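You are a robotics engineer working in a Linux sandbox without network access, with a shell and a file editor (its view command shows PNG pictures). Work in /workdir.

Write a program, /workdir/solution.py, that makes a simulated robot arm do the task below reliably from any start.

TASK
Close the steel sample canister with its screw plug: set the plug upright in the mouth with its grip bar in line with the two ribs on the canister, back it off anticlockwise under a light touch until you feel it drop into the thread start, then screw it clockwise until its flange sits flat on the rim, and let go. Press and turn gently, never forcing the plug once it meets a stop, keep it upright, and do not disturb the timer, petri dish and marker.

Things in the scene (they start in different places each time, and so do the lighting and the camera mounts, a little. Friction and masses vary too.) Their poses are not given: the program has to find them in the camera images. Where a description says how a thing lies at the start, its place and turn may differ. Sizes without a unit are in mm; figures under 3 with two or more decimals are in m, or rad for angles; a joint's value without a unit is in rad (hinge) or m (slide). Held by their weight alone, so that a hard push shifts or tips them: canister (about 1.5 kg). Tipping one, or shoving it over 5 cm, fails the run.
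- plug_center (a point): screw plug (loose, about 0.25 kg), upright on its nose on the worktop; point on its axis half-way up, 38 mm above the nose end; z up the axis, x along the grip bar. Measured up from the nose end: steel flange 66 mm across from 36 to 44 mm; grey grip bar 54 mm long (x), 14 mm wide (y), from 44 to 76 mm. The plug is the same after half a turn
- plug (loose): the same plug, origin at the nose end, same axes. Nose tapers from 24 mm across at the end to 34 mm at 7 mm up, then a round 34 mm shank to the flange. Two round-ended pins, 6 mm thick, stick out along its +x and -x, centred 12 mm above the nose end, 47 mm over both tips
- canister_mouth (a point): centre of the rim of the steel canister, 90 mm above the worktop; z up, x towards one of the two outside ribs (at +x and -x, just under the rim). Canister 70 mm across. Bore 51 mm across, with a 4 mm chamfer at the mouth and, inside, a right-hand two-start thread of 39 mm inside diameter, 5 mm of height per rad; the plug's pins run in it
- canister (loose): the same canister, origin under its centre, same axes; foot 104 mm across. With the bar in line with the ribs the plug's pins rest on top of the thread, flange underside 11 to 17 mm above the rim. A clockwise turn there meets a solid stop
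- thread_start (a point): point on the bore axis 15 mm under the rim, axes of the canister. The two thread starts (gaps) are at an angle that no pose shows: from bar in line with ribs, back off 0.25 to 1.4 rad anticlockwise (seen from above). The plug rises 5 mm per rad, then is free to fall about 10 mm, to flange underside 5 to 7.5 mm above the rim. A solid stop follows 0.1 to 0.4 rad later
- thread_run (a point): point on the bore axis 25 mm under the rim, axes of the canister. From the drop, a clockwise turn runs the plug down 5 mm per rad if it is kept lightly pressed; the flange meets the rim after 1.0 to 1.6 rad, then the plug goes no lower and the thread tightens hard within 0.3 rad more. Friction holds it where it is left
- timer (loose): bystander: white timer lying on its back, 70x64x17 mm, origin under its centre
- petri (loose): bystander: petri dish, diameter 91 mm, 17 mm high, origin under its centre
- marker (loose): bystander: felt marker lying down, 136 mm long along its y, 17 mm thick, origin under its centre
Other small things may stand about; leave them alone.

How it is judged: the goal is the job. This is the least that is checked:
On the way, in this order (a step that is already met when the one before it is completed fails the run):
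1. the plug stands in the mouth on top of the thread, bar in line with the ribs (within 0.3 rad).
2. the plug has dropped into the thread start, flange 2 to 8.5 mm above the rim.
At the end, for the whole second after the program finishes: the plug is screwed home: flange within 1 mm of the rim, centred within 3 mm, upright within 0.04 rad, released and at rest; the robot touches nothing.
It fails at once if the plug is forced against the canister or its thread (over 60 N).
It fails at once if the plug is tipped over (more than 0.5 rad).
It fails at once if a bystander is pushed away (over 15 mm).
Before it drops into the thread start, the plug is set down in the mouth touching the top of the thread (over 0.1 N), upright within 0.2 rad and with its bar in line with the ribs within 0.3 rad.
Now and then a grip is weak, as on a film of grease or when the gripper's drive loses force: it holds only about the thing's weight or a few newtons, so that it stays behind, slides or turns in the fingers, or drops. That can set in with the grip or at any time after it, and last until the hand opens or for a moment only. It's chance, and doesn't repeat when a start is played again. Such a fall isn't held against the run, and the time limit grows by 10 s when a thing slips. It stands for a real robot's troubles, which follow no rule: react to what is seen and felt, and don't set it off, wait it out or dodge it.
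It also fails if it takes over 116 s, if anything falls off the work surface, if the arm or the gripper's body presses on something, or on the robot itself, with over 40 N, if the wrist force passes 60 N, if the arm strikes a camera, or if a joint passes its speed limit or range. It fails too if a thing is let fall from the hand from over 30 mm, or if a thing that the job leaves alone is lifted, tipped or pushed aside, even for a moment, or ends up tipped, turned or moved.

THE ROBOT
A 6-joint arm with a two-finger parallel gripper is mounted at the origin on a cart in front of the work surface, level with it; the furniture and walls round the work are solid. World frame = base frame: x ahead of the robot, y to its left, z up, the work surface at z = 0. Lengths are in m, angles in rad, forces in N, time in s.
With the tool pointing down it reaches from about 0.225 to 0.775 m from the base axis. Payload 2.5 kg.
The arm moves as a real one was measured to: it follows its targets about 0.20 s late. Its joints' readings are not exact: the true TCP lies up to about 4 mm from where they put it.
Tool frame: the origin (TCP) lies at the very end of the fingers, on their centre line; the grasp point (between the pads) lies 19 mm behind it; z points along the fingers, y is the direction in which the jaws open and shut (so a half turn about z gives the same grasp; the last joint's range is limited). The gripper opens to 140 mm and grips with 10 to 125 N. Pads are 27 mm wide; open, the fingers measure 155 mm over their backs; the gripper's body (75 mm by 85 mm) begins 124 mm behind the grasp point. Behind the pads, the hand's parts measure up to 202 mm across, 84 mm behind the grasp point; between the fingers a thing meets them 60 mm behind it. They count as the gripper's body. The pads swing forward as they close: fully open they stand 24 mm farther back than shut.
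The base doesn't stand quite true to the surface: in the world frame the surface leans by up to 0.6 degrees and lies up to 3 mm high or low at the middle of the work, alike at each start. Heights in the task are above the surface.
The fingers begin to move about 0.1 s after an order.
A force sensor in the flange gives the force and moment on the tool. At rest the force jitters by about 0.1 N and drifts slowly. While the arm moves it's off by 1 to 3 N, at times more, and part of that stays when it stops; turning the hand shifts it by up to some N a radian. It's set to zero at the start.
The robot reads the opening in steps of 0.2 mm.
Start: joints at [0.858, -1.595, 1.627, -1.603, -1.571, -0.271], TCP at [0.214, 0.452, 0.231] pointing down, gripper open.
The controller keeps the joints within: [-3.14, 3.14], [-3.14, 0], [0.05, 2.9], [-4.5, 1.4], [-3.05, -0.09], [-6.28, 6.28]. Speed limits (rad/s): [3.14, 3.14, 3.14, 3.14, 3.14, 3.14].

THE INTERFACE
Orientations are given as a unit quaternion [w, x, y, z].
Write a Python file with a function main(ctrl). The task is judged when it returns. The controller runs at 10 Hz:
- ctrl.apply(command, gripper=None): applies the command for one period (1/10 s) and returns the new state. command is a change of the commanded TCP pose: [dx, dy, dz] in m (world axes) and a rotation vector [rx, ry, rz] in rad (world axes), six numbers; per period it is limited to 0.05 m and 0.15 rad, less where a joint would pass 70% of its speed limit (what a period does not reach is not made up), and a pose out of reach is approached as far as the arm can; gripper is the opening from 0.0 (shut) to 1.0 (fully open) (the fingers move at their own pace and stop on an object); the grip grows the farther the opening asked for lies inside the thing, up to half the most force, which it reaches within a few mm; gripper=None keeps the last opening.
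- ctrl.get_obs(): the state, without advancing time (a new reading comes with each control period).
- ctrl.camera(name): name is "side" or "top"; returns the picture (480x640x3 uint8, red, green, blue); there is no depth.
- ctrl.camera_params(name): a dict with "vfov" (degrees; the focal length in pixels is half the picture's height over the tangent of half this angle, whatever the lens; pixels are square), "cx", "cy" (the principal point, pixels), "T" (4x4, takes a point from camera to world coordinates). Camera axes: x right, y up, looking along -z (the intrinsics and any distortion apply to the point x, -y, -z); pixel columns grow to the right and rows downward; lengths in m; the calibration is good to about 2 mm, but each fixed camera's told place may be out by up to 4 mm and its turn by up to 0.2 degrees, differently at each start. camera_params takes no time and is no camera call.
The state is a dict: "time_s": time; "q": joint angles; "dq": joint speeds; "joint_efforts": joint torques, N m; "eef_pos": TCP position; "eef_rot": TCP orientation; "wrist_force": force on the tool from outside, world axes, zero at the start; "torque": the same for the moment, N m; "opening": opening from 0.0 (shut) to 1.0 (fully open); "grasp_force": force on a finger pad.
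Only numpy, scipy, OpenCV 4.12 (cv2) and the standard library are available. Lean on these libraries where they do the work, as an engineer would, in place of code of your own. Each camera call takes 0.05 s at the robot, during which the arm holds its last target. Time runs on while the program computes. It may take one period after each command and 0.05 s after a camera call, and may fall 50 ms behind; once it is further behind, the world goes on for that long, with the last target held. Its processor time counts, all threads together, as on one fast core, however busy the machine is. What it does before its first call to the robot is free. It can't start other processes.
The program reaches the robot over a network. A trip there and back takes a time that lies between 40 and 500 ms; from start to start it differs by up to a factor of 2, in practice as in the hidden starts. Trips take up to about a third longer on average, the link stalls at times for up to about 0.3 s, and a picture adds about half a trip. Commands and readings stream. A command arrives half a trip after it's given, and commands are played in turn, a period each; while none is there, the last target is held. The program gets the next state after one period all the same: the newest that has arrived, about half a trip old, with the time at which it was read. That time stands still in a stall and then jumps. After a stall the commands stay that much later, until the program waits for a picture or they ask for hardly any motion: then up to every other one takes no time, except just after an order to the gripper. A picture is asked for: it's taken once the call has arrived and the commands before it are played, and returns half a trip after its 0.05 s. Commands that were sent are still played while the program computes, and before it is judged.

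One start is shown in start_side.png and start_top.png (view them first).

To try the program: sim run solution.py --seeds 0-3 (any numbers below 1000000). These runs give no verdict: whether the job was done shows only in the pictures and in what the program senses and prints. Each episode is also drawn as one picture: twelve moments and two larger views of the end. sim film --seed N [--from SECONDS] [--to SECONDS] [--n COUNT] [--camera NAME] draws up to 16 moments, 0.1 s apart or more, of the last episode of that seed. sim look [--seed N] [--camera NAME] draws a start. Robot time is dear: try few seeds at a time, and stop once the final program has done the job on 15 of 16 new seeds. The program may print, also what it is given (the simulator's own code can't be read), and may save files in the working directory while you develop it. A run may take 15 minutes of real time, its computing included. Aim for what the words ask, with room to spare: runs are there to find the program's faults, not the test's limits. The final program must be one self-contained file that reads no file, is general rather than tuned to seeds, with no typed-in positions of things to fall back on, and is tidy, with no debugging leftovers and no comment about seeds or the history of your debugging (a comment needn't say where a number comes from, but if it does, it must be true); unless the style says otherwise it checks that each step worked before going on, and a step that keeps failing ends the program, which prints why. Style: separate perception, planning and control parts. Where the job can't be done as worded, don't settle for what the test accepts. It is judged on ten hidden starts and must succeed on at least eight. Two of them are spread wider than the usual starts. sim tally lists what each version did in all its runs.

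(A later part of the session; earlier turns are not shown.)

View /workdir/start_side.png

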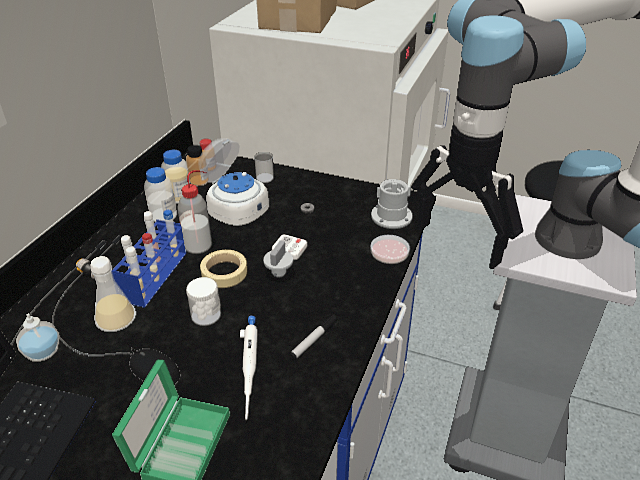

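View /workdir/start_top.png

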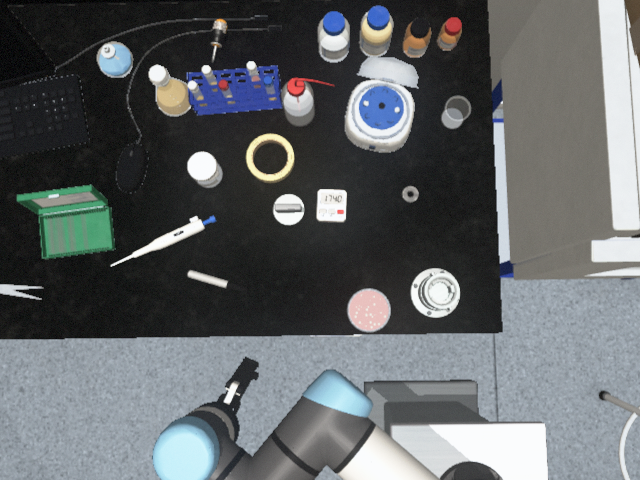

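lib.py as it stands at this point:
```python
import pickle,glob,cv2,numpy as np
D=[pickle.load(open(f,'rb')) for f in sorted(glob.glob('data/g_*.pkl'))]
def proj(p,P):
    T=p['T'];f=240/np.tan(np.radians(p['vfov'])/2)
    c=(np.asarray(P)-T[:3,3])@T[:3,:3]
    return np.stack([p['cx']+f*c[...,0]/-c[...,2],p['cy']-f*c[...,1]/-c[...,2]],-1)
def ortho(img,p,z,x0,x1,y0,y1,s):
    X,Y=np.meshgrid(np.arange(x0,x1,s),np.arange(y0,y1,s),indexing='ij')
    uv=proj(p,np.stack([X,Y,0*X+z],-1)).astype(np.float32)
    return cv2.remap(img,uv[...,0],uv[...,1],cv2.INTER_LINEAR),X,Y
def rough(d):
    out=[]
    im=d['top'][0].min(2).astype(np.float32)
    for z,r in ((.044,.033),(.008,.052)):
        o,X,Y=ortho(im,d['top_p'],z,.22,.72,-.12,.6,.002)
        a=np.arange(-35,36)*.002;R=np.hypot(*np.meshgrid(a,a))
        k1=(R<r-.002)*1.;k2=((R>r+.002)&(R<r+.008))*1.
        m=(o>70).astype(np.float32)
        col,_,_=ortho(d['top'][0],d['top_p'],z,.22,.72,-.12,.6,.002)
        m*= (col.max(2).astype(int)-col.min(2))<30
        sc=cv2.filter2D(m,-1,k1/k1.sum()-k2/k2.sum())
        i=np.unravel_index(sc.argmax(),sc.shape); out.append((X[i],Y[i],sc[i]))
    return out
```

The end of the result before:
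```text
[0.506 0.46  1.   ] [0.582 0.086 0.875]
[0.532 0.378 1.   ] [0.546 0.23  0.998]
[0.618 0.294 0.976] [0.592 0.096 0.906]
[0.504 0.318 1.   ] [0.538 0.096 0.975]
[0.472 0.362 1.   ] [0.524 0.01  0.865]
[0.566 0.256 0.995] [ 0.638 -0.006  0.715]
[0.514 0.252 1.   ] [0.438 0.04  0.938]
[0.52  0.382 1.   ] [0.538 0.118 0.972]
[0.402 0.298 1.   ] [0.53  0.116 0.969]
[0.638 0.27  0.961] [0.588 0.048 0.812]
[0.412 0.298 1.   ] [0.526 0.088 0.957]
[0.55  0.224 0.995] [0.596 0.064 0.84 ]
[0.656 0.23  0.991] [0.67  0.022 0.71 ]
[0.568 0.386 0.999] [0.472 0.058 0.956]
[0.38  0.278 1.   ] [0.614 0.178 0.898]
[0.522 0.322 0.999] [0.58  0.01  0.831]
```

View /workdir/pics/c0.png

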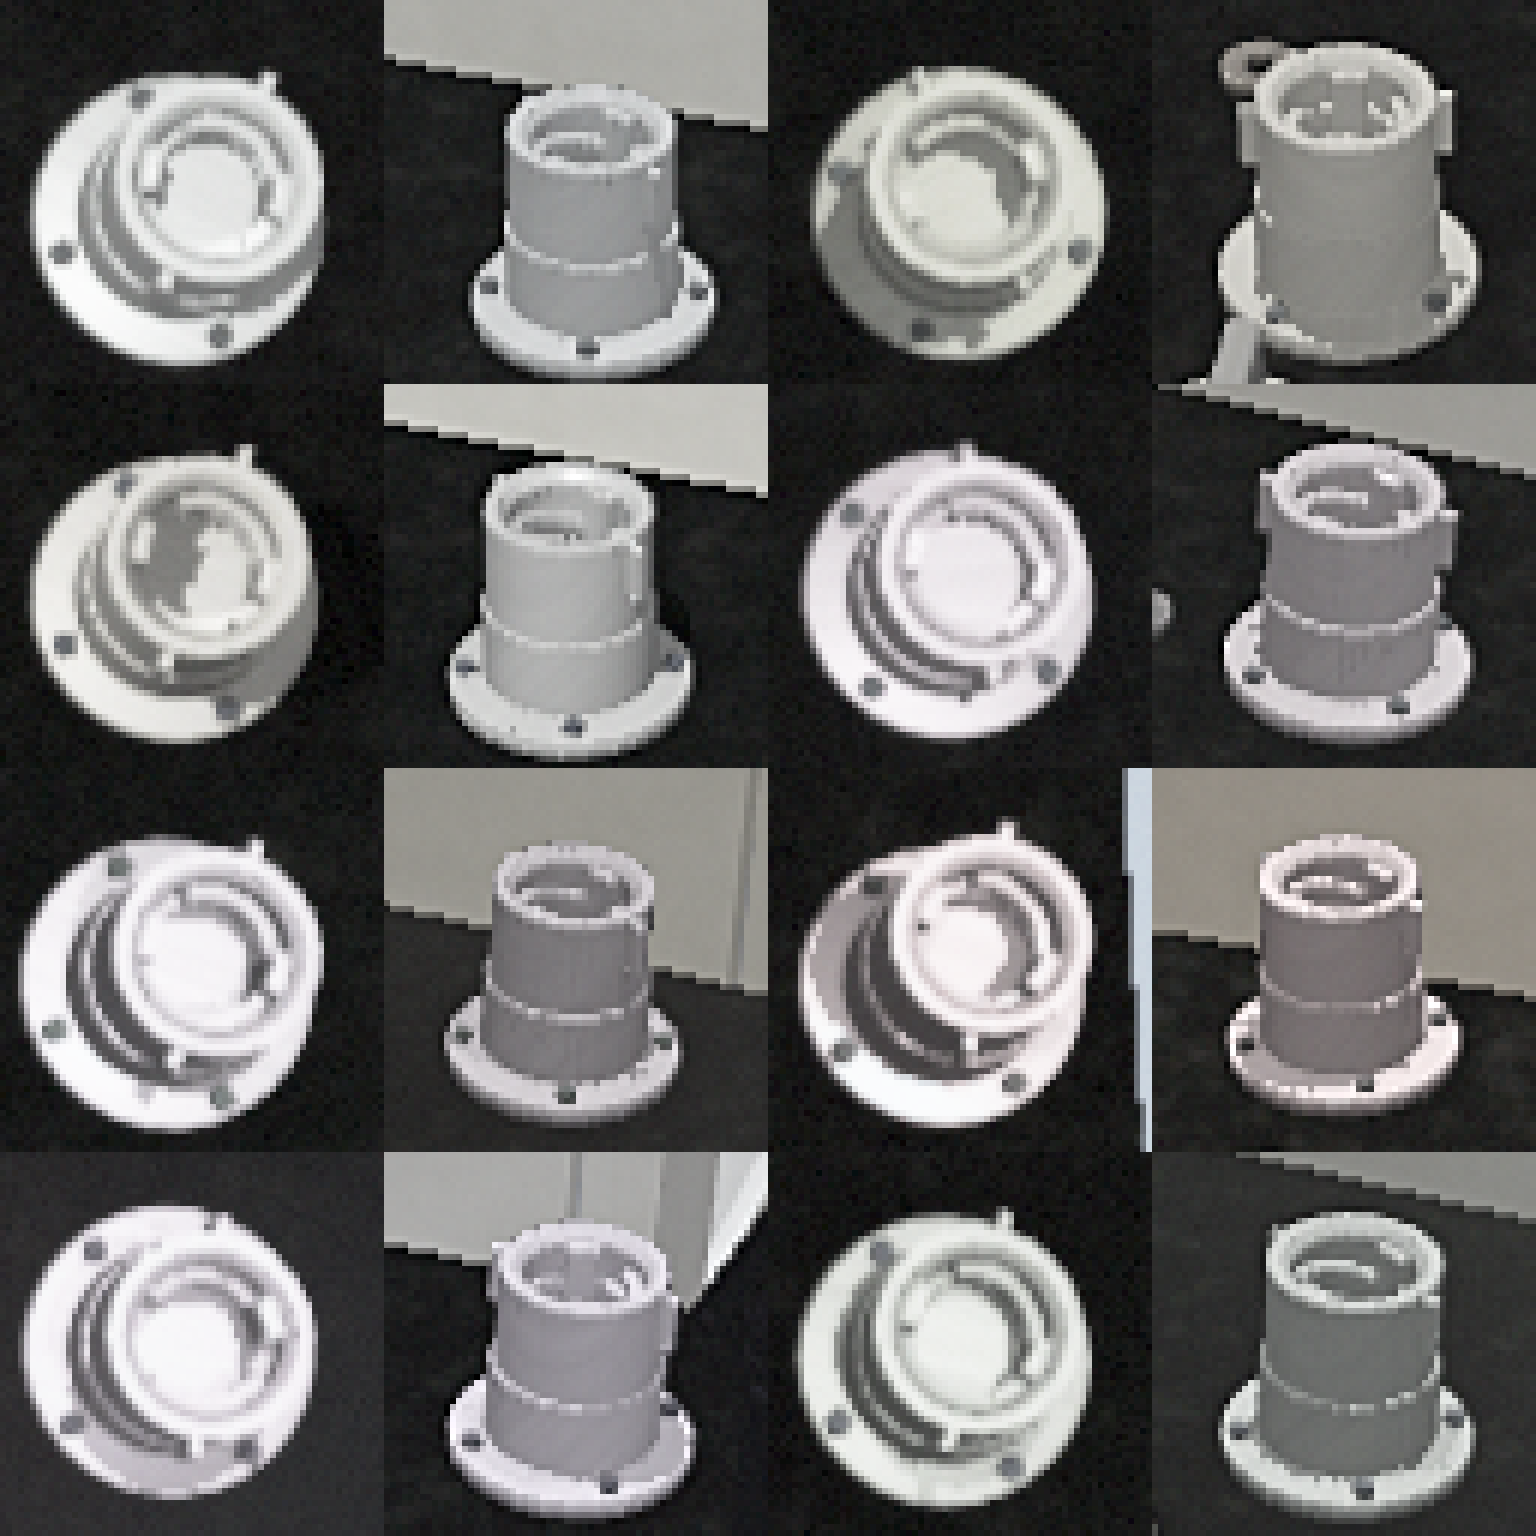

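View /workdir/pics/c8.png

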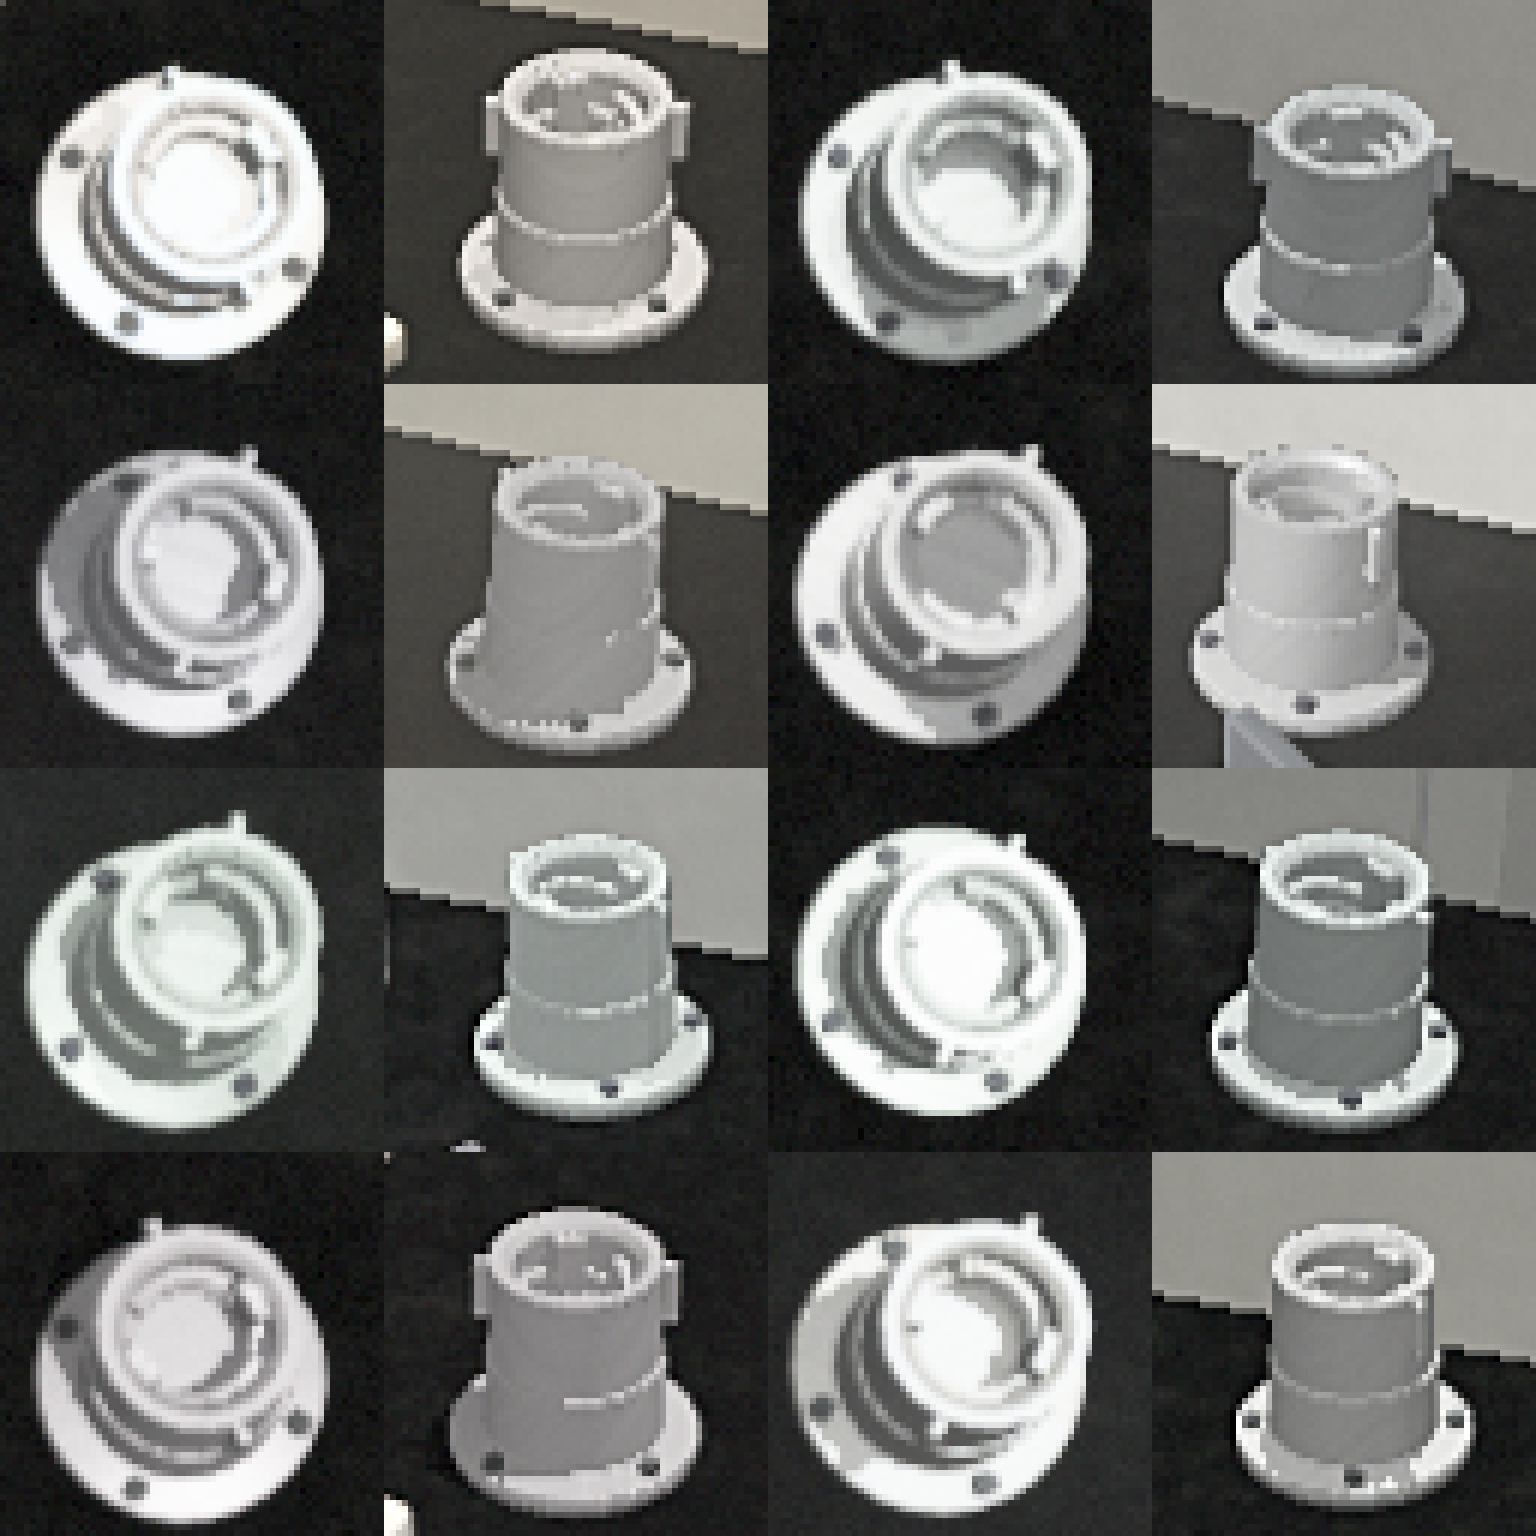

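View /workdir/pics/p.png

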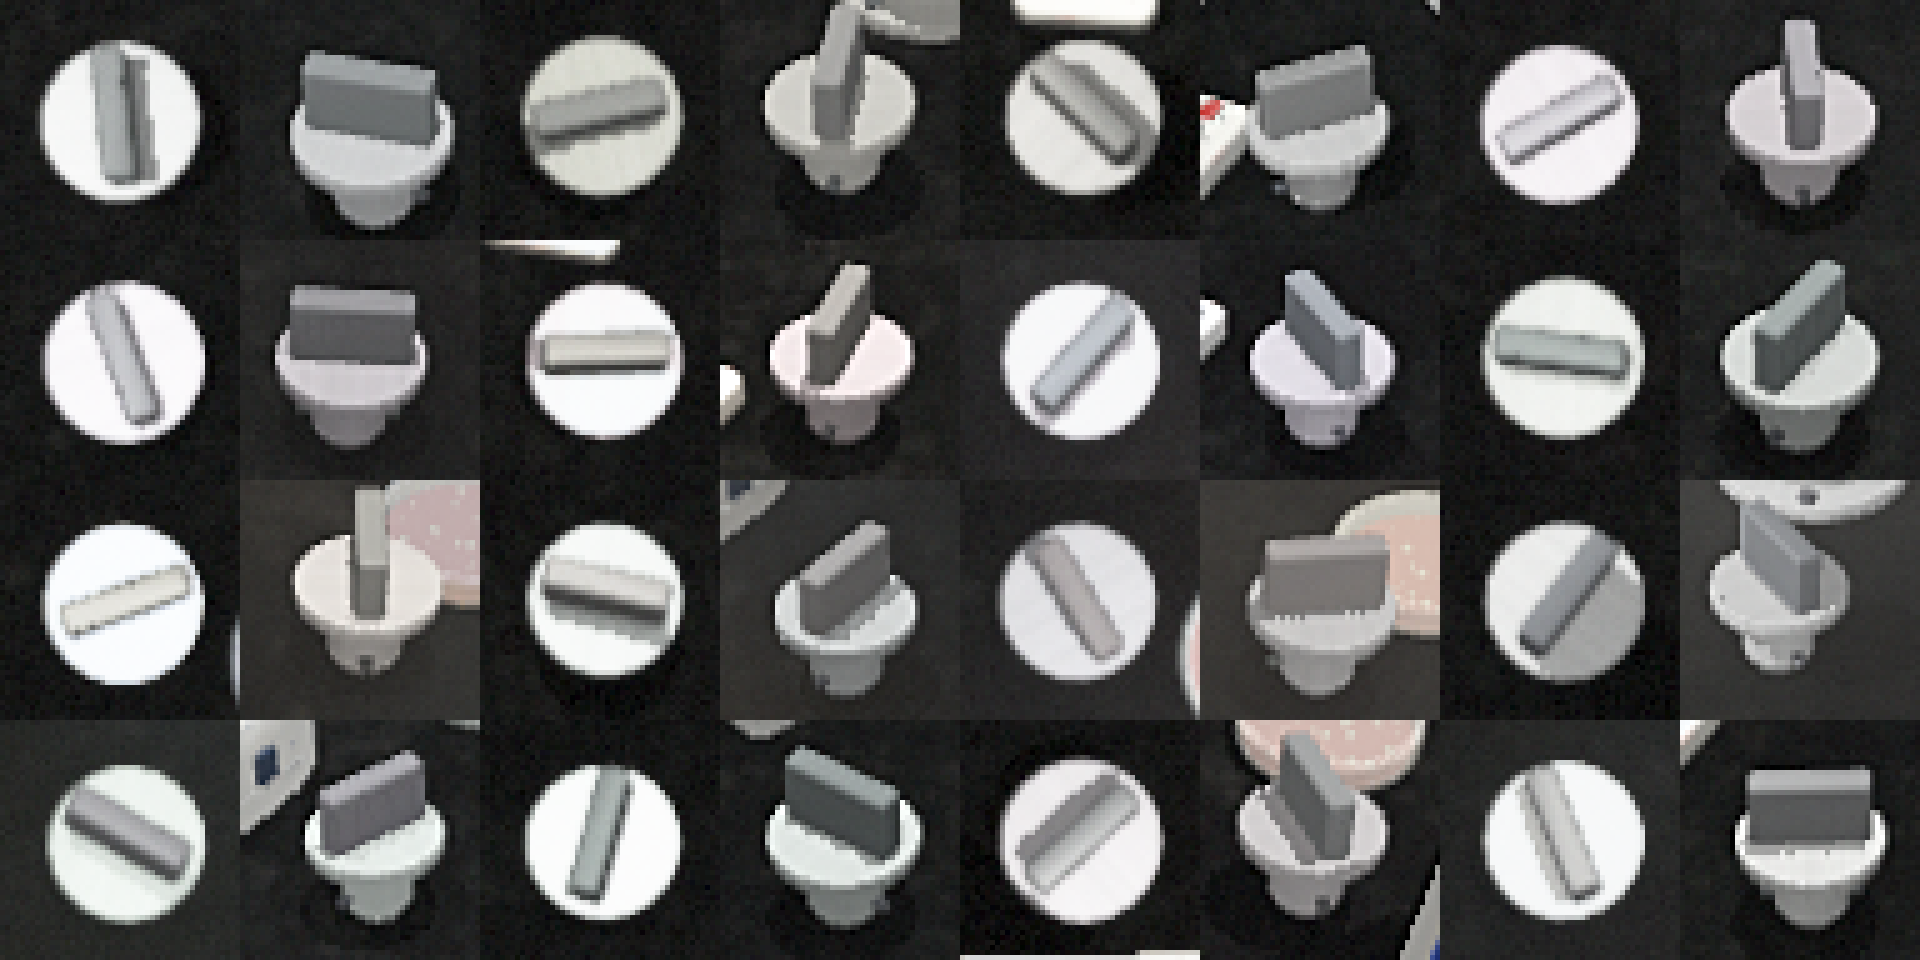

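```bash
cd /workdir; cat > per.py <<'E'
import cv2
import numpy as np
from scipy.ndimage import map_coordinates
from scipy.optimize import minimize
from scipy.spatial.transform import Rotation
MM=1e-3
class View:
    def __init__(self, params, image):
        self.rotation = np.array(params["T"])[:3, :3]
        self.position = np.array(params["T"])[:3, 3]
        self.focal = image.shape[0] / 2 / np.tan(np.radians(params["vfov"]) / 2)
        self.centre = np.array([params["cx"], params["cy"]])
        self.image = image.astype(np.float32)
        self.grey = cv2.GaussianBlur(self.image.mean(2), (0, 0), 0.6)
    def project(self, points):
        c = (points - self.position) @ self.rotation
        return self.centre + self.focal * c[..., :2] * [1, -1] / -c[..., 2:]
    def sample(self, pixels):
        return map_coordinates(self.grey, [pixels[..., 1], pixels[..., 0]], order=1, mode="nearest")
def place(points, pose):
    c,s=np.cos(pose[3]),np.sin(pose[3])
    return points@np.array([[c,s,0],[-s,c,0],[0,0,1]])+pose[:3]
def ring(r,z,n=72):
    a=np.arange(n)*2*np.pi/n
    return np.c_[r*np.cos(a),r*np.sin(a),np.full(n,z)],np.c_[-np.sin(a),np.cos(a),0*a]
def line(a,b):
    a,b=np.array(a,float),np.array(b,float);L=np.linalg.norm(b-a);n=max(2,int(L/.003))
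    t=(np.arange(n)+.5)/n
    return a+t[:,None]*(b-a),np.tile((b-a)/L,(n,1))
E
cat > t1.py <<'E'
from lib import *
from per import *
def edge_score(v,P,T,pose):
    W=place(P,pose);p=v.project(W);t=v.project(place(P+T*.001,pose))-p
    n=t[:,::-1]*[1,-1]/np.linalg.norm(t,axis=1,keepdims=True)
    return np.sqrt(np.abs(v.sample(p+.8*n)-v.sample(p-.8*n))+4).mean()
R=[]
for d in D:
    pl,ca=rough(d)
    vt=View(d['top_p'],d['top'][0]);vs=View(d['side_p'],d['side'][0])
    res=[]
    for v in (vt,vs):
        def model(hf):
            az=np.arctan2(*(v.position[:2]-ca[:2])[::-1]);out=[]
            P,T=ring(.035,.09);out.append((P,T))
            P,T=ring(.052,hf);c=np.cos(np.arctan2(P[:,1],P[:,0])-az);k=c>-.5;out.append((P[k],T[k]))
            P,T=ring(.052,0);k=c>.1;out.append((P[k],T[k]))
            if v is vs:
                for s in(-1,1):
                    q=.035*np.array([np.cos(az+s*np.pi/2),np.sin(az+s*np.pi/2)])
                    out.append(line([*q,.045],[*q,.09]))
            return np.vstack([o[0] for o in out]),np.vstack([o[1] for o in out])
        P,T=model(.008)
        g=[(edge_score(v,P,T,np.array([ca[0]+a*MM,ca[1]+b*MM,0,0])),a,b) for a in range(-16,17,2) for b in range(-20,21,2)]
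        _,a,b=max(g)
        f=lambda x:-edge_score(v,*model(x[2]*MM),np.array([ca[0]+x[0]*MM,ca[1]+x[1]*MM,0,0]))
        x0=np.array([a,b,8.]);r=minimize(f,x0,method='Nelder-Mead',options=dict(initial_simplex=x0+np.vstack([np.zeros(3),np.eye(3)])))
        res.append([ca[0]*1e3+r.x[0],ca[1]*1e3+r.x[1],r.x[2],r.fun])
    print(np.round(res[0],1),np.round(np.subtract(res[1],res[0])[:2],1),np.round(res[1][2:],1))
    # unwrap
    a=np.radians(np.arange(0,360,1.))
    rows=[]
    for v,r in zip((vt,vs),res):
        for z,rr in((.010,np.arange(.034,.054,.0005)),(.086,np.arange(.030,.048,.0005))):
            P=np.stack([r[0]*MM+rr[:,None]*np.cos(a),r[1]*MM+rr[:,None]*np.sin(a),z+0*rr[:,None]*a],-1)
            rows.append(v.sample(v.project(P)))
    R.append(np.vstack(rows))
cv2.imwrite('pics/u.png',np.vstack([np.hstack([np.pad(x,4) for x in R[i:i+4]]) for i in range(0,16,4)]))
E
python3 t1.py
```

View /workdir/pics/u.png

```text
[581.3  85.2   3.8 -10.2] [-6.7  8.8] [ 4. -9.]
[546.7 229.2  -1.6  -8.6] [  2.5 -10.3] [ 1.5 -8.4]
[592.6  96.3   3.1 -10. ] [1.  7.9] [ 2.8 -9.5]
[537.4  95.2   4.8 -10. ] [ 2.3 -7.4] [ 4.8 -9. ]
[523.2  10.9   5.1 -10.5] [6.  0.2] [ 6.2 -7.6]
[639.   -7.1   4.6 -10.7] [ 3.6 -4.9] [ 5.5 -8.7]
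[439.   40.7   5.1  -9.7] [-0.3 -0.1] [ 4.1 -8.4]
[538.5 118.1   5.7 -10. ] [ 0.3 -3.8] [ 5.5 -9.3]
[530.1 115.8   2.9 -10.4] [  2.6 -14.6] [ 3.8 -8.8]
[588.1  46.8   5.1 -10. ] [-4.8 11.1] [ 5.8 -7.7]
[526.5  87.    2.2  -9.4] [-0.3  3.6] [ 3.3 -7.7]
[597.2  63.9   3.3 -10. ] [15.  -2.6] [ 4.8 -6.9]
[671.7  21.3   5.   -9.9] [-3.6 -4.4] [ 4.7 -8.4]
[472.8  58.9   4.1 -10.2] [ 3.1 -4.6] [ 5.9 -9.3]
[613.2 178.7   2.5 -10. ] [ 4.7 -5.7] [ 2.1 -8.7]
[580.9   9.7   3.9 -10.1] [-3.  -2.1] [ 5.6 -8.5]
[ WARN:0@2.763] global loadsave.cpp:1063 imwrite_ Unsupported depth image for selected encoder is fallbacked to CV_8U.
```

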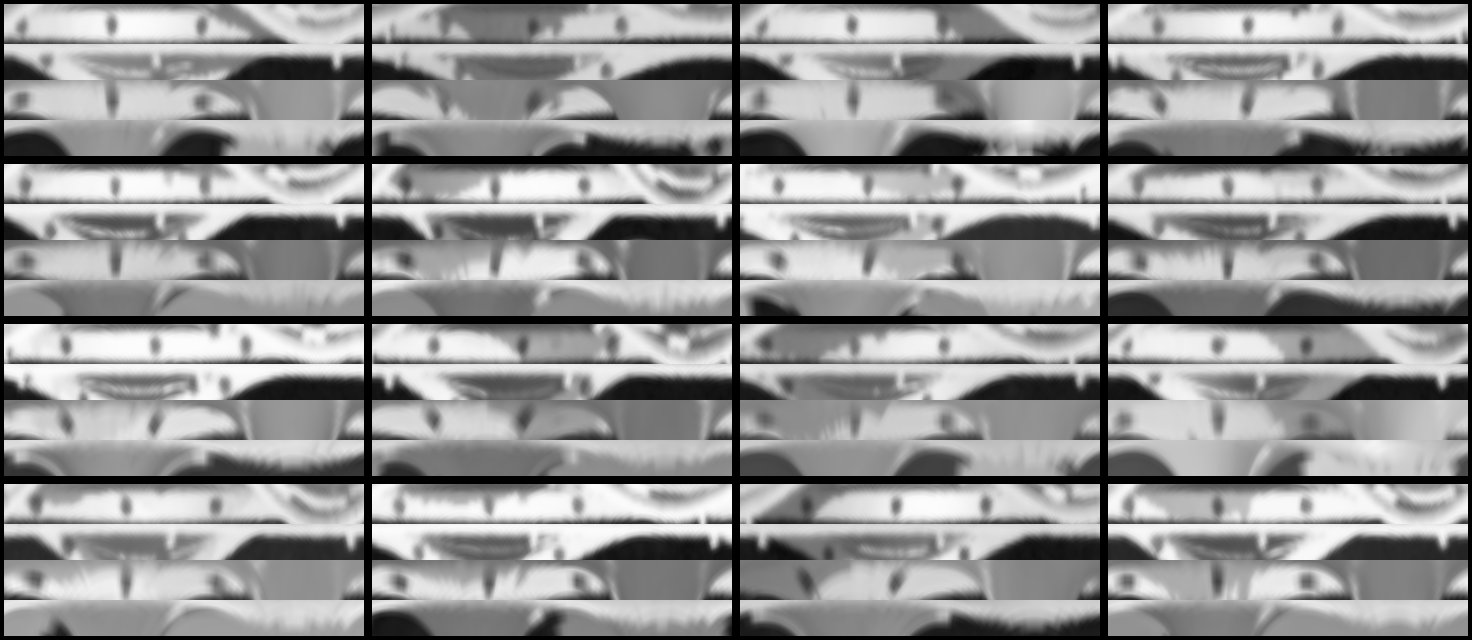

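```bash
cd /workdir; cat > per.py <<'E'
from dataclasses import dataclass

import cv2
import numpy as np
from scipy.ndimage import map_coordinates, maximum_filter
from scipy.optimize import minimize
from scipy.spatial.transform import Rotation

MM = 1e-3

# Plug, measured up from its nose end.
FLANGE_RADIUS, FLANGE_UNDER, FLANGE_TOP = 33 * MM, 36 * MM, 44 * MM
BAR_HALF_LENGTH, BAR_HALF_WIDTH, BAR_TOP = 27 * MM, 7 * MM, 76 * MM
SHANK_RADIUS, NOSE_RADIUS, NOSE_LENGTH = 17 * MM, 12 * MM, 7 * MM
# Canister, measured up from the worktop.
BODY_RADIUS, RIM_HEIGHT, FOOT_RADIUS, FOOT_HEIGHT = 35 * MM, 90 * MM, 52 * MM, 6 * MM
RIB_RADIUS, RIB_TOP, BOLT_RADIUS, BOLT_TOP = 38.5 * MM, 86 * MM, 44.5 * MM, 10 * MM


class Failure(Exception):
    """A step did not work."""


def wrap_half_turn(angle):
    return (angle + np.pi / 2) % np.pi - np.pi / 2


class View:
    """One picture together with the model of the camera that took it."""

    def __init__(self, params, image):
        pose = np.asarray(params["T"])
        self.rotation, self.position = pose[:3, :3], pose[:3, 3]
        self.focal = image.shape[0] / 2 / np.tan(np.radians(params["vfov"]) / 2)
        self.centre = np.array([params["cx"], params["cy"]])
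        self.image = image
        self.grey = cv2.GaussianBlur(cv2.cvtColor(image, cv2.COLOR_RGB2GRAY).astype(np.float32), (0, 0), 0.6)

    def project(self, points):
        local = (points - self.position) @ self.rotation
        return self.centre + self.focal * local[..., :2] * [1, -1] / -local[..., 2:]

    def brightness(self, pixels):
        return map_coordinates(self.grey, [pixels[..., 1], pixels[..., 0]], order=1, mode="nearest")

    def slide_to_height(self, point, height):
        """The point at the given height on the line of sight through point."""
        ray = point - self.position
        return self.position + ray * (height - self.position[2]) / ray[2]


def circle(radius, height):
    angle = np.linspace(0, 2 * np.pi, int(2 * np.pi * radius / (3 * MM)), endpoint=False)
    cos, sin = np.cos(angle), np.sin(angle)
    return np.c_[radius * cos, radius * sin, 0 * cos + height, -sin, cos, 0 * cos]


def segment(start, end):
    start, step = np.array(start), np.subtract(end, start)
    length = np.linalg.norm(step)
    count = max(2, int(length / (3 * MM)))
    along = (np.arange(count)[:, None] + 0.5) / count
    return np.c_[start + along * step, np.tile(step / length, (count, 1))]


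def flanks(eye, lower, upper):
    """The two outline edges of an upright cone between two (radius, height) sections."""
    side = np.array([-eye[1], eye[0]]) / np.hypot(*eye[:2])
    return [segment([*(s * lower[0] * side), lower[1]], [*(s * upper[0] * side), upper[1]]) for s in (-1, 1)]


def in_cylinder(points, radius, low, high):
    return (np.hypot(points[..., 0], points[..., 1]) < radius - 0.3 * MM) & (points[..., 2] > low) & (points[..., 2] < high)


def in_box(points, half_x, half_y, low, high):
    return (abs(points[..., 0]) < half_x) & (abs(points[..., 1]) < half_y) & (points[..., 2] > low) & (points[..., 2] < high)


def unhidden(points, eye, solid):
    """Which of the points the eye sees past the solid (a test for being inside it)."""
    towards = (eye - points) / np.linalg.norm(eye - points, axis=1, keepdims=True)
    steps = np.arange(1 * MM, 110 * MM, 2 * MM)[:, None, None]
    return ~solid(points + steps * towards).any(0)


class Canister:
    @staticmethod
    def solid(points):
        return in_cylinder(points, BODY_RADIUS, 0, RIM_HEIGHT) | in_cylinder(points, FOOT_RADIUS, 0, FOOT_HEIGHT)

    @staticmethod
    def edges(eye):
        return [circle(BODY_RADIUS, RIM_HEIGHT), circle(FOOT_RADIUS, FOOT_HEIGHT), circle(FOOT_RADIUS, 0),
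                *flanks(eye, (BODY_RADIUS, RIM_HEIGHT / 2), (BODY_RADIUS, RIM_HEIGHT))]


class Plug:
    @staticmethod
    def solid(points):
        return (in_cylinder(points, FLANGE_RADIUS, FLANGE_UNDER, FLANGE_TOP)
                | in_cylinder(points, SHANK_RADIUS, NOSE_LENGTH, FLANGE_UNDER)
                | in_cylinder(points, NOSE_RADIUS, 0, NOSE_LENGTH)
                | in_box(points, BAR_HALF_LENGTH - 0.1 * MM, BAR_HALF_WIDTH - 0.1 * MM, FLANGE_TOP, BAR_TOP))

    @staticmethod
    def edges(eye):
        corners = [(x * BAR_HALF_LENGTH, y * BAR_HALF_WIDTH) for x, y in ((1, 1), (-1, 1), (-1, -1), (1, -1))]
        edges = [circle(FLANGE_RADIUS, FLANGE_TOP), circle(FLANGE_RADIUS, FLANGE_UNDER), circle(NOSE_RADIUS, 0),
                 *flanks(eye, (SHANK_RADIUS, NOSE_LENGTH), (SHANK_RADIUS, FLANGE_UNDER)),
                 *flanks(eye, (NOSE_RADIUS, 0), (SHANK_RADIUS, NOSE_LENGTH))]
        for a, b in zip(corners, np.roll(corners, 1, axis=0)):
            edges += [segment([*a, z], [*b, z]) for z in (FLANGE_TOP, BAR_TOP)]
            edges.append(segment([*a, FLANGE_TOP], [*a, BAR_TOP]))
        return edges


def yaw_matrix(yaw):
    return Rotation.from_rotvec([0, 0, yaw]).as_matrix()


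class Outline:
    """The edges of a part that one view shows, for poses near a given one."""

    def __init__(self, part, view, position, rotation, hidden_by=None):
        self.view = view
        eye = (view.position - position) @ rotation
        edges = np.vstack(part.edges(eye))
        edges = edges[unhidden(edges[:, :3], eye, part.solid)]
        if hidden_by:
            edges = edges[unhidden(edges[:, :3] @ rotation.T + position, view.position, hidden_by)]
        world = edges[:, :3] @ rotation.T + position
        tangent = view.project(world + MM * edges[:, 3:] @ rotation.T) - view.project(world)
        self.points = edges[:, :3]
        self.weight = np.linalg.norm(tangent, axis=1) + 1e-9
        self.normal = tangent[:, ::-1] * [1, -1] / self.weight[:, None]

    def contrast(self, position, rotation):
        """Mean compressed brightness step across the edges; position may be an array of positions."""
        pixels = self.view.project(self.points @ rotation.T + position[..., None, :])
        step = self.view.brightness(pixels + 0.8 * self.normal) - self.view.brightness(pixels - 0.8 * self.normal)
        return (np.sqrt(abs(step) + 4) - 2) @ self.weight / self.weight.sum()


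def maximise(score, start, steps):
    """Local maximum of score; steps gives the scale of each variable."""
    simplex = np.vstack([np.zeros(len(start)), np.eye(len(start))])
    result = minimize(lambda x: -score(start + x * steps), simplex[0], method="Nelder-Mead",
                      options={"initial_simplex": simplex, "xatol": 0.05, "fatol": 0.01})
    return start + result.x * steps, -result.fun


def fit_position(outline, position, rotation, reach):
    """Best position of the outline within reach of the given one, at the same height."""
    offsets = np.arange(-reach, reach + 1e-6, 2 * MM)
    grid = position + np.stack(np.meshgrid(offsets, offsets, [0]), -1).reshape(-1, 3)
    best = grid[outline.contrast(grid, rotation).argmax()]
    xy, score = maximise(lambda xy: outline.contrast(np.r_[xy, best[2]], rotation), best[:2], MM)
    return np.r_[xy, best[2]], score


def disc_candidates(top, radius, height, count=4):
    """Centres of bright grey discs on dark ground within the arm's reach, best first."""
    cell = 2 * MM
    x, y = np.meshgrid(np.arange(0.2, 0.8, cell), np.arange(-0.3, 0.8, cell), indexing="ij")
    pixels = top.project(np.stack([x, y, 0 * x + height], -1)).astype(np.float32)
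    hsv = cv2.cvtColor(cv2.remap(top.image, pixels, None, cv2.INTER_LINEAR), cv2.COLOR_RGB2HSV)
    steel = ((hsv[..., 2] > 75) & (hsv[..., 1] < 50)).astype(np.float32)
    span = np.arange(-32, 33) * cell
    distance = np.hypot(*np.meshgrid(span, span))
    inner, outer = distance < radius - cell, (distance > radius + cell) & (distance < radius + 4 * cell)
    match = cv2.filter2D(steel, -1, inner / inner.sum() - outer / outer.sum())
    peaks = np.flatnonzero((match == maximum_filter(match, 25)) & (match > 0.4))
    return [np.array([x.flat[i], y.flat[i], 0.0]) for i in peaks[np.argsort(-match.flat[peaks])][:count]]


def spot_contrast(view, centre, radius, height, angles):
    """How much brighter the canister is at each angle than to either side of it; zero where hidden."""
    eye = view.position - centre
    beside = 7 * MM / radius
    angle = angles[:, None] + [0, -beside, beside]
    points = np.stack([radius * np.cos(angle), radius * np.sin(angle), 0 * angle + height], -1)
    spot, left, right = view.brightness(view.project(points + centre)).T
    step = np.median([spot - left, spot - right, 0 * spot], axis=0)
    return np.sign(step) * np.sqrt(abs(step)) * unhidden(points[:, 0], eye, Canister.solid)


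def rib_direction(views, centres):
    """The foot's four dark bolts lie at 45 degrees to the ribs; the ribs themselves settle the quarter turn."""
    angles = np.radians(np.arange(360))
    bolts = sum(spot_contrast(v, c, BOLT_RADIUS, BOLT_TOP, angles) for v, c in zip(views, centres))
    ribs = sum(spot_contrast(v, c, RIB_RADIUS, RIB_TOP, angles) for v, c in zip(views, centres))
    bolts = -np.roll(bolts, 45).reshape(4, 90).sum(0)
    score = ribs.reshape(2, 180).sum(0) + np.tile(bolts, 2)
    best = score.argmax()
    return wrap_half_turn(angles[best]), score[best] - score[(best + 90) % 180], bolts.argmax(), ribs.reshape(2, 180).sum(0).argmax()


def find_canister(top, side):
    out = []
    for guess in disc_candidates(top, FOOT_RADIUS, FOOT_HEIGHT):
        a, sa = fit_position(Outline(Canister, top, guess, np.eye(3)), guess, np.eye(3), 6 * MM)
        b, sb = fit_position(Outline(Canister, side, a, np.eye(3)), a, np.eye(3), 22 * MM)
        out.append((sa + sb, sa, sb, a, b))
    return sorted(out, key=lambda o: -o[0])


def find_plug(top, side, shift):
    out = []
    for guess in disc_candidates(top, FLANGE_RADIUS, FLANGE_TOP):
        yaws = np.arange(0, np.pi, 0.15)
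        sc = [Outline(Plug, top, guess, yaw_matrix(y)).contrast(guess, yaw_matrix(y)) + Outline(Plug, side, guess, yaw_matrix(y)).contrast(guess + shift, yaw_matrix(y)) for y in yaws]
        yaw = yaws[np.argmax(sc)]
        R = yaw_matrix(yaw)
        ot, os_ = Outline(Plug, top, guess, R), Outline(Plug, side, guess, R)
        a, sa = fit_position(ot, guess, R, 4 * MM)
        b, sb = fit_position(os_, a + shift, R, 8 * MM)
        x, s = maximise(lambda x: ot.contrast(np.r_[x[:2], 0], yaw_matrix(x[4])) + os_.contrast(np.r_[x[2:4], 0], yaw_matrix(x[4])), np.r_[a[:2], b[:2], yaw], np.array([MM] * 4 + [0.05]))
        out.append((s, sa, sb, np.r_[x[:2], 0], np.r_[x[2:4], 0], x[4]))
    return sorted(out, key=lambda o: -o[0])
E
cat > t2.py <<'E'
from lib import *
from per import *
import time
np.set_printoptions(precision=1,suppress=True)
rows=[]
def draw(v,part,p,R):
    o=Outline(part,v,p,R);px=v.project(o.points@R.T+p);u,w=v.project(p+[0,0,.045]).round().astype(int)
    im=cv2.resize(v.image[w-30:w+30,u-30:u+30,::-1],None,fx=4,fy=4,interpolation=cv2.INTER_NEAREST)
    for q in ((px-[u-30,w-30]+.5)*4).astype(int): cv2.circle(im,tuple(q),1,(0,0,255),-1)
    return im
if __name__=='__main__':
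  for d in D:
    t=time.time()
    vt=View(d['top_p'],d['top'][0]);vs=View(d['side_p'],d['side'][0])
    C=find_canister(vt,vs);c=C[0];t1=time.time()
    P=find_plug(vt,vs,c[4]-c[3]);p=P[0]
    print(np.array([x[0] for x in C]),np.array([x[0] for x in P]),(c[4]-c[3])[:2]*1e3,(p[4]-p[3]-c[4]+c[3])[:2]*1e3,np.round(rib_direction((vt,vs),c[3:5]),2).tolist(),'%.2f %.2f'%(t1-t,time.time()-t1))
    rows.append(np.hstack([draw(vt,Canister,c[3],np.eye(3)),draw(vs,Canister,c[4],np.eye(3)),draw(vt,Plug,p[3],yaw_matrix(p[5])),draw(vs,Plug,p[4],yaw_matrix(p[5]))]))
  cv2.imwrite('pics/f.png',np.vstack([np.hstack(rows[i:i+2]) for i in range(0,16,2)]))
E
python3 t2.py
```

View /workdir/pics/f.png

```text
[15.2  6.9  4.2  3.5] [13.6 13.6  5.9  5.8] [-6.6  8.6] [-1.  -1.7] [-0.47, 28.16, 63.0, 153.0] 0.10 0.26
[13.4  7.4  4.2  4.1] [13.1 13.1 13.1  5.3] [  2.5 -10. ] [0.  0.6] [0.44, 19.92, 26.0, 25.0] 0.10 0.26
[15.2  7.6  4.5  4.4] [12.9  6.1  5.8  1.9] [0.9 8.4] [-1.1 -1.2] [-0.4, 26.5, 67.0, 159.0] 0.09 0.25
[15.   7.5  4.2  4.2] [14.7  7.2  5.8  4. ] [ 2.1 -7.2] [-0.6  3.7] [0.09, 25.69, 5.0, 4.0] 0.09 0.26
[14.4  6.8  6.8  3.1] [14.2  5.   5.   5. ] [ 6.2 -0. ] [-2.6  1.5] [-0.42, 37.22, 66.0, 156.0] 0.09 0.26
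[15.3  6.9  4.5  4.5] [15.3  6.5  5.7  2.1] [ 3.6 -5. ] [-1.9  2. ] [-0.21, 29.92, 78.0, 169.0] 0.10 0.27
[14.5  3.9  3.9  3.2] [14.1  5.8  5.4  3.9] [-0.5 -0.1] [0.1 1.1] [-0.14, 21.78, 83.0, 172.0] 0.10 0.26
[15.4  6.3  4.1  3.3] [14.5 14.5  6.2  5.7] [ 0.3 -3.8] [-1.1  3.3] [-0.28, 31.96, 74.0, 164.0] 0.10 0.26
[15.4  6.2  4.3  4.1] [14.   6.1  5.4  2.1] [  2.4 -14.2] [-0.9  3.6] [0.28, 21.73, 17.0, 16.0] 0.11 0.27
[13.9  6.9  6.9  4.1] [13.7  7.1  5.5  5.4] [-4.8 10.6] [-2.  -0.8] [0.28, 29.96, 16.0, 17.0] 0.10 0.28
[13.2  6.3  3.8  3.2] [11.8 11.8 11.8  5.2] [-0.3  3.6] [-0.   0.6] [-0.35, 31.1, 70.0, 160.0] 0.10 0.26
[12.9  6.7  4.3  3.5] [12.1  6.2  5.3  4.9] [15.3 -3. ] [-0.7  1.1] [-0.45, 27.13, 64.0, 153.0] 0.09 0.26
[14.6  6.9  3.3  3.3] [14.2  6.1  5.8  5.5] [-3.7 -4.4] [-0.6  1.7] [-0.23, 30.5, 77.0, 167.0] 0.09 0.26
[15.8  7.   4.2  4.2] [15.   7.1  5.6  3.1] [ 3.2 -4.9] [-2.6  4.1] [-0.33, 29.33, 72.0, 161.0] 0.09 0.26
[14.6  5.9  5.9  5.8] [12.8  5.5  5.4  5.1] [ 4.8 -5.6] [0.6 1.4] [0.37, 29.78, 21.0, 21.0] 0.09 0.26
[14.7  3.9  3.9  3.9] [14.3  5.3  4.7  4.3] [-2.9 -2.3] [-0.2  2.1] [-0.45, 29.16, 64.0, 154.0] 0.09 0.27
```

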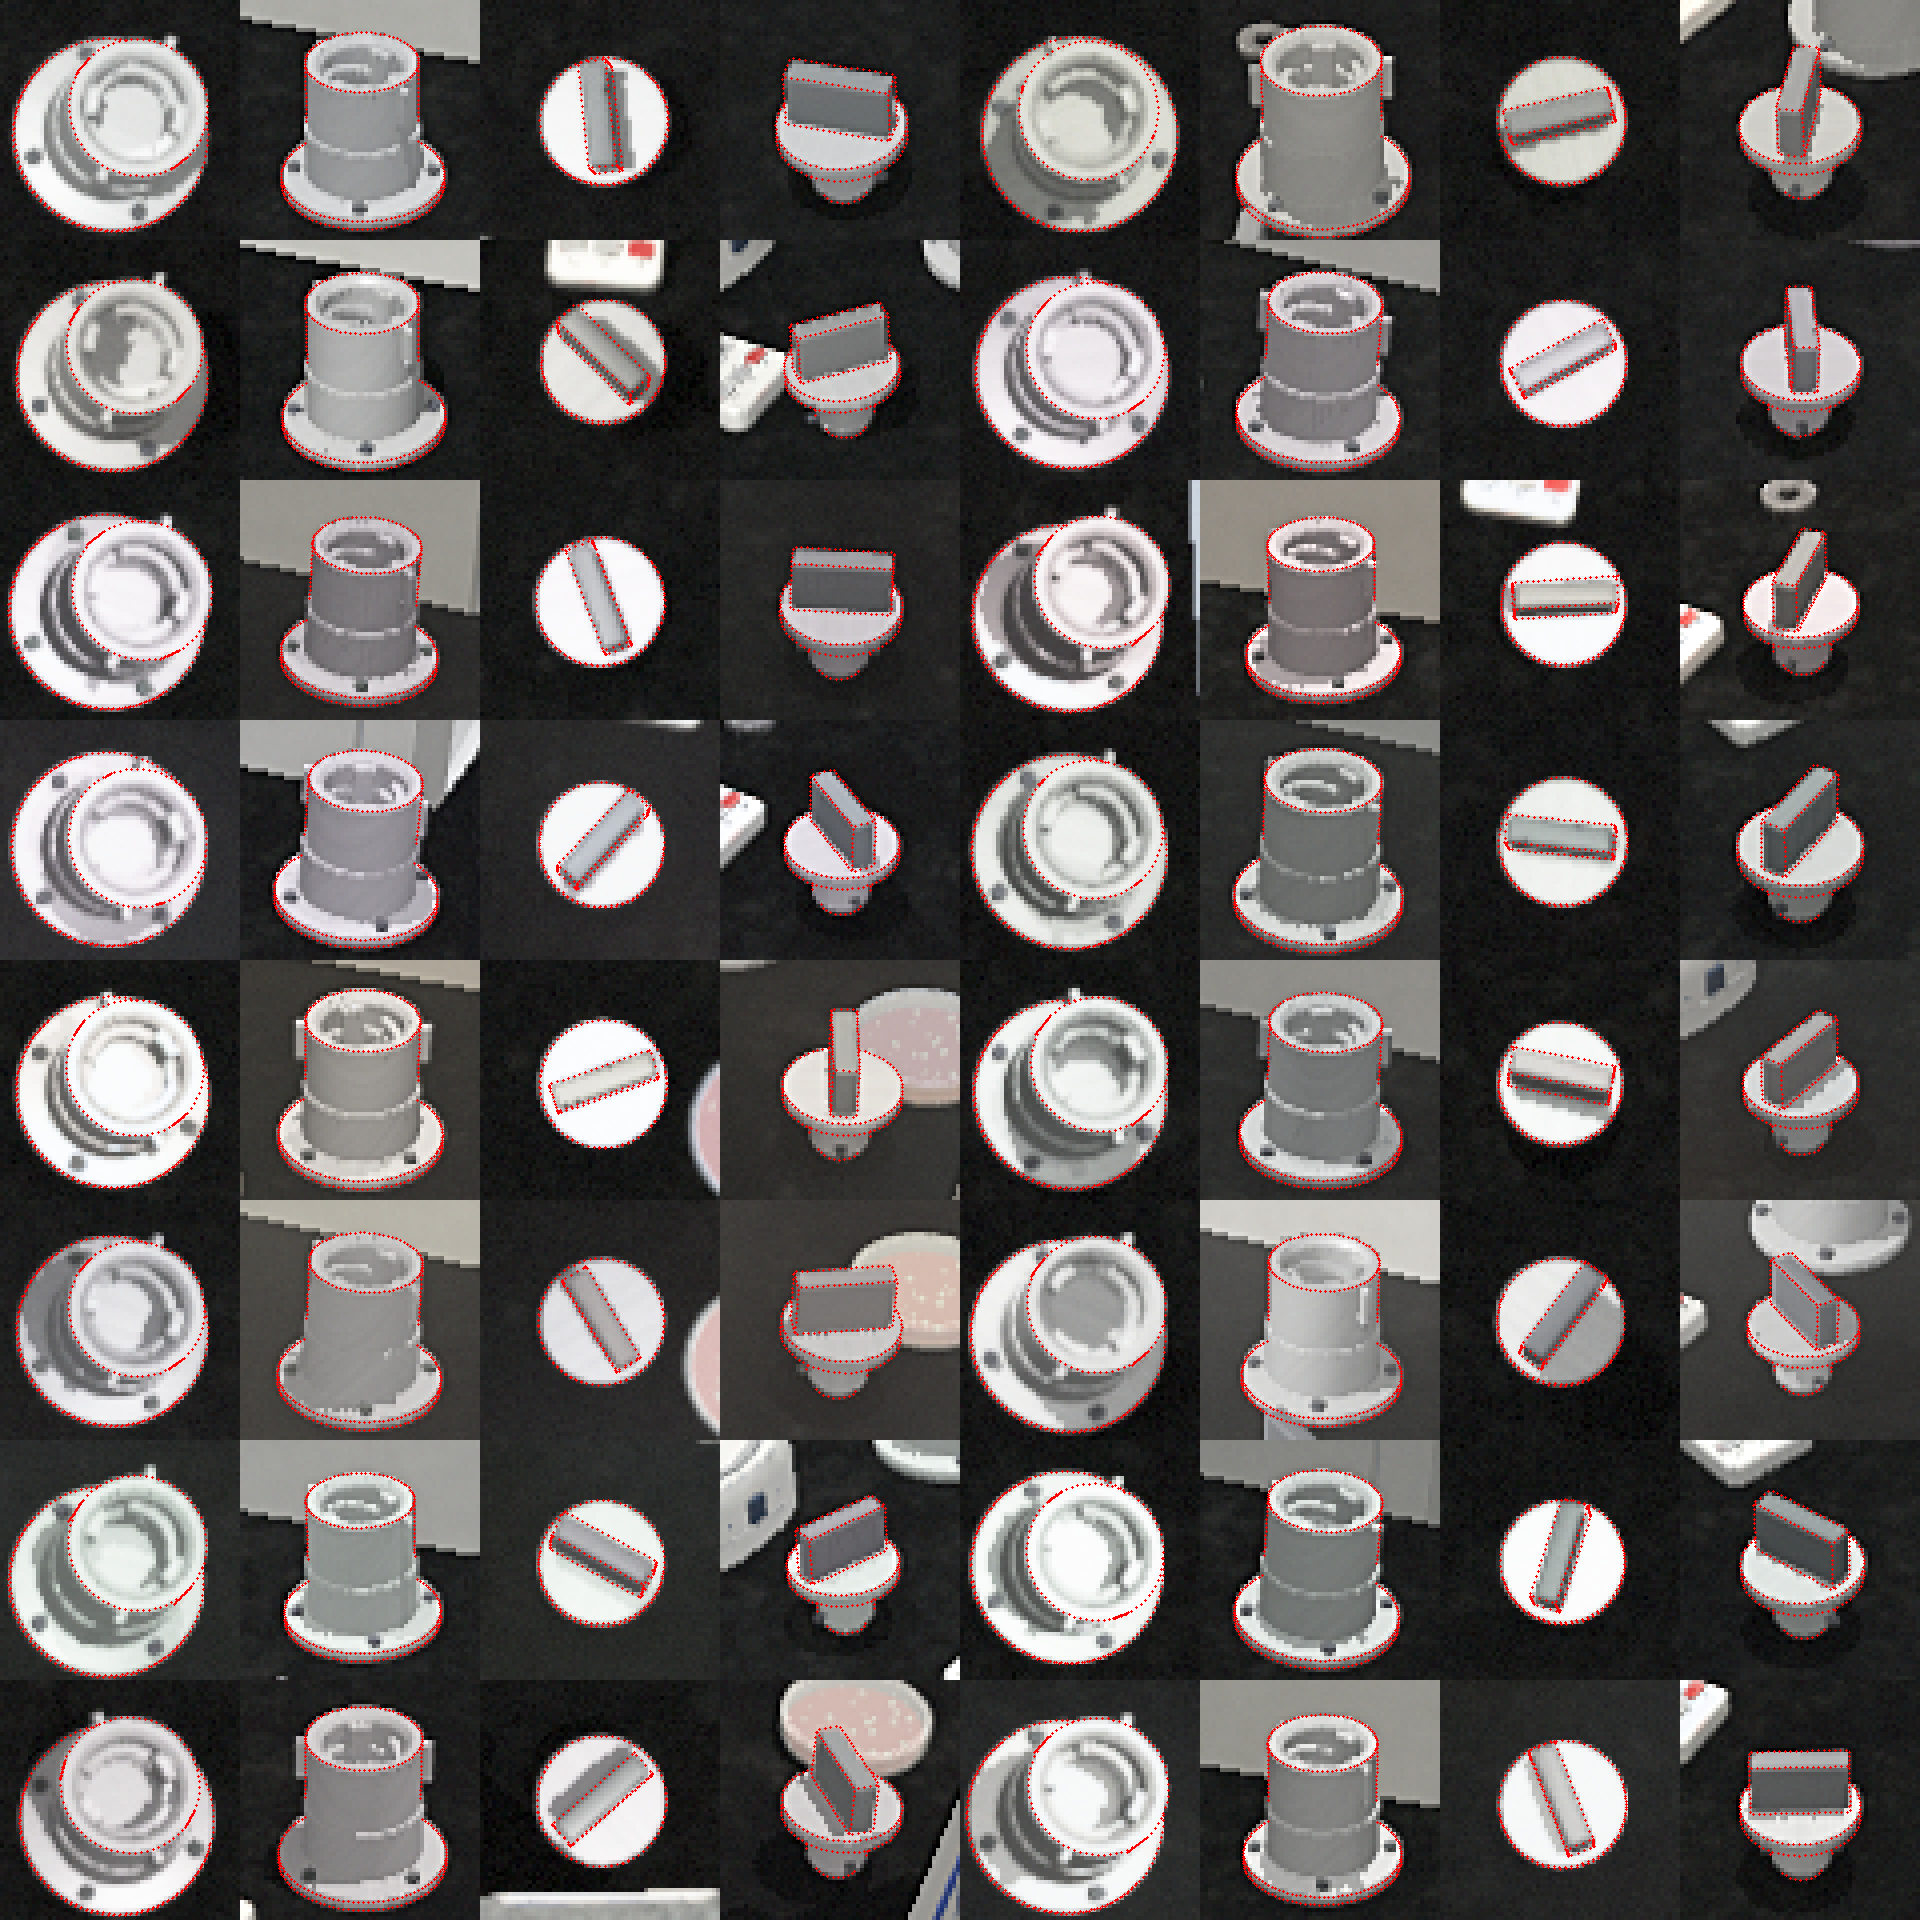

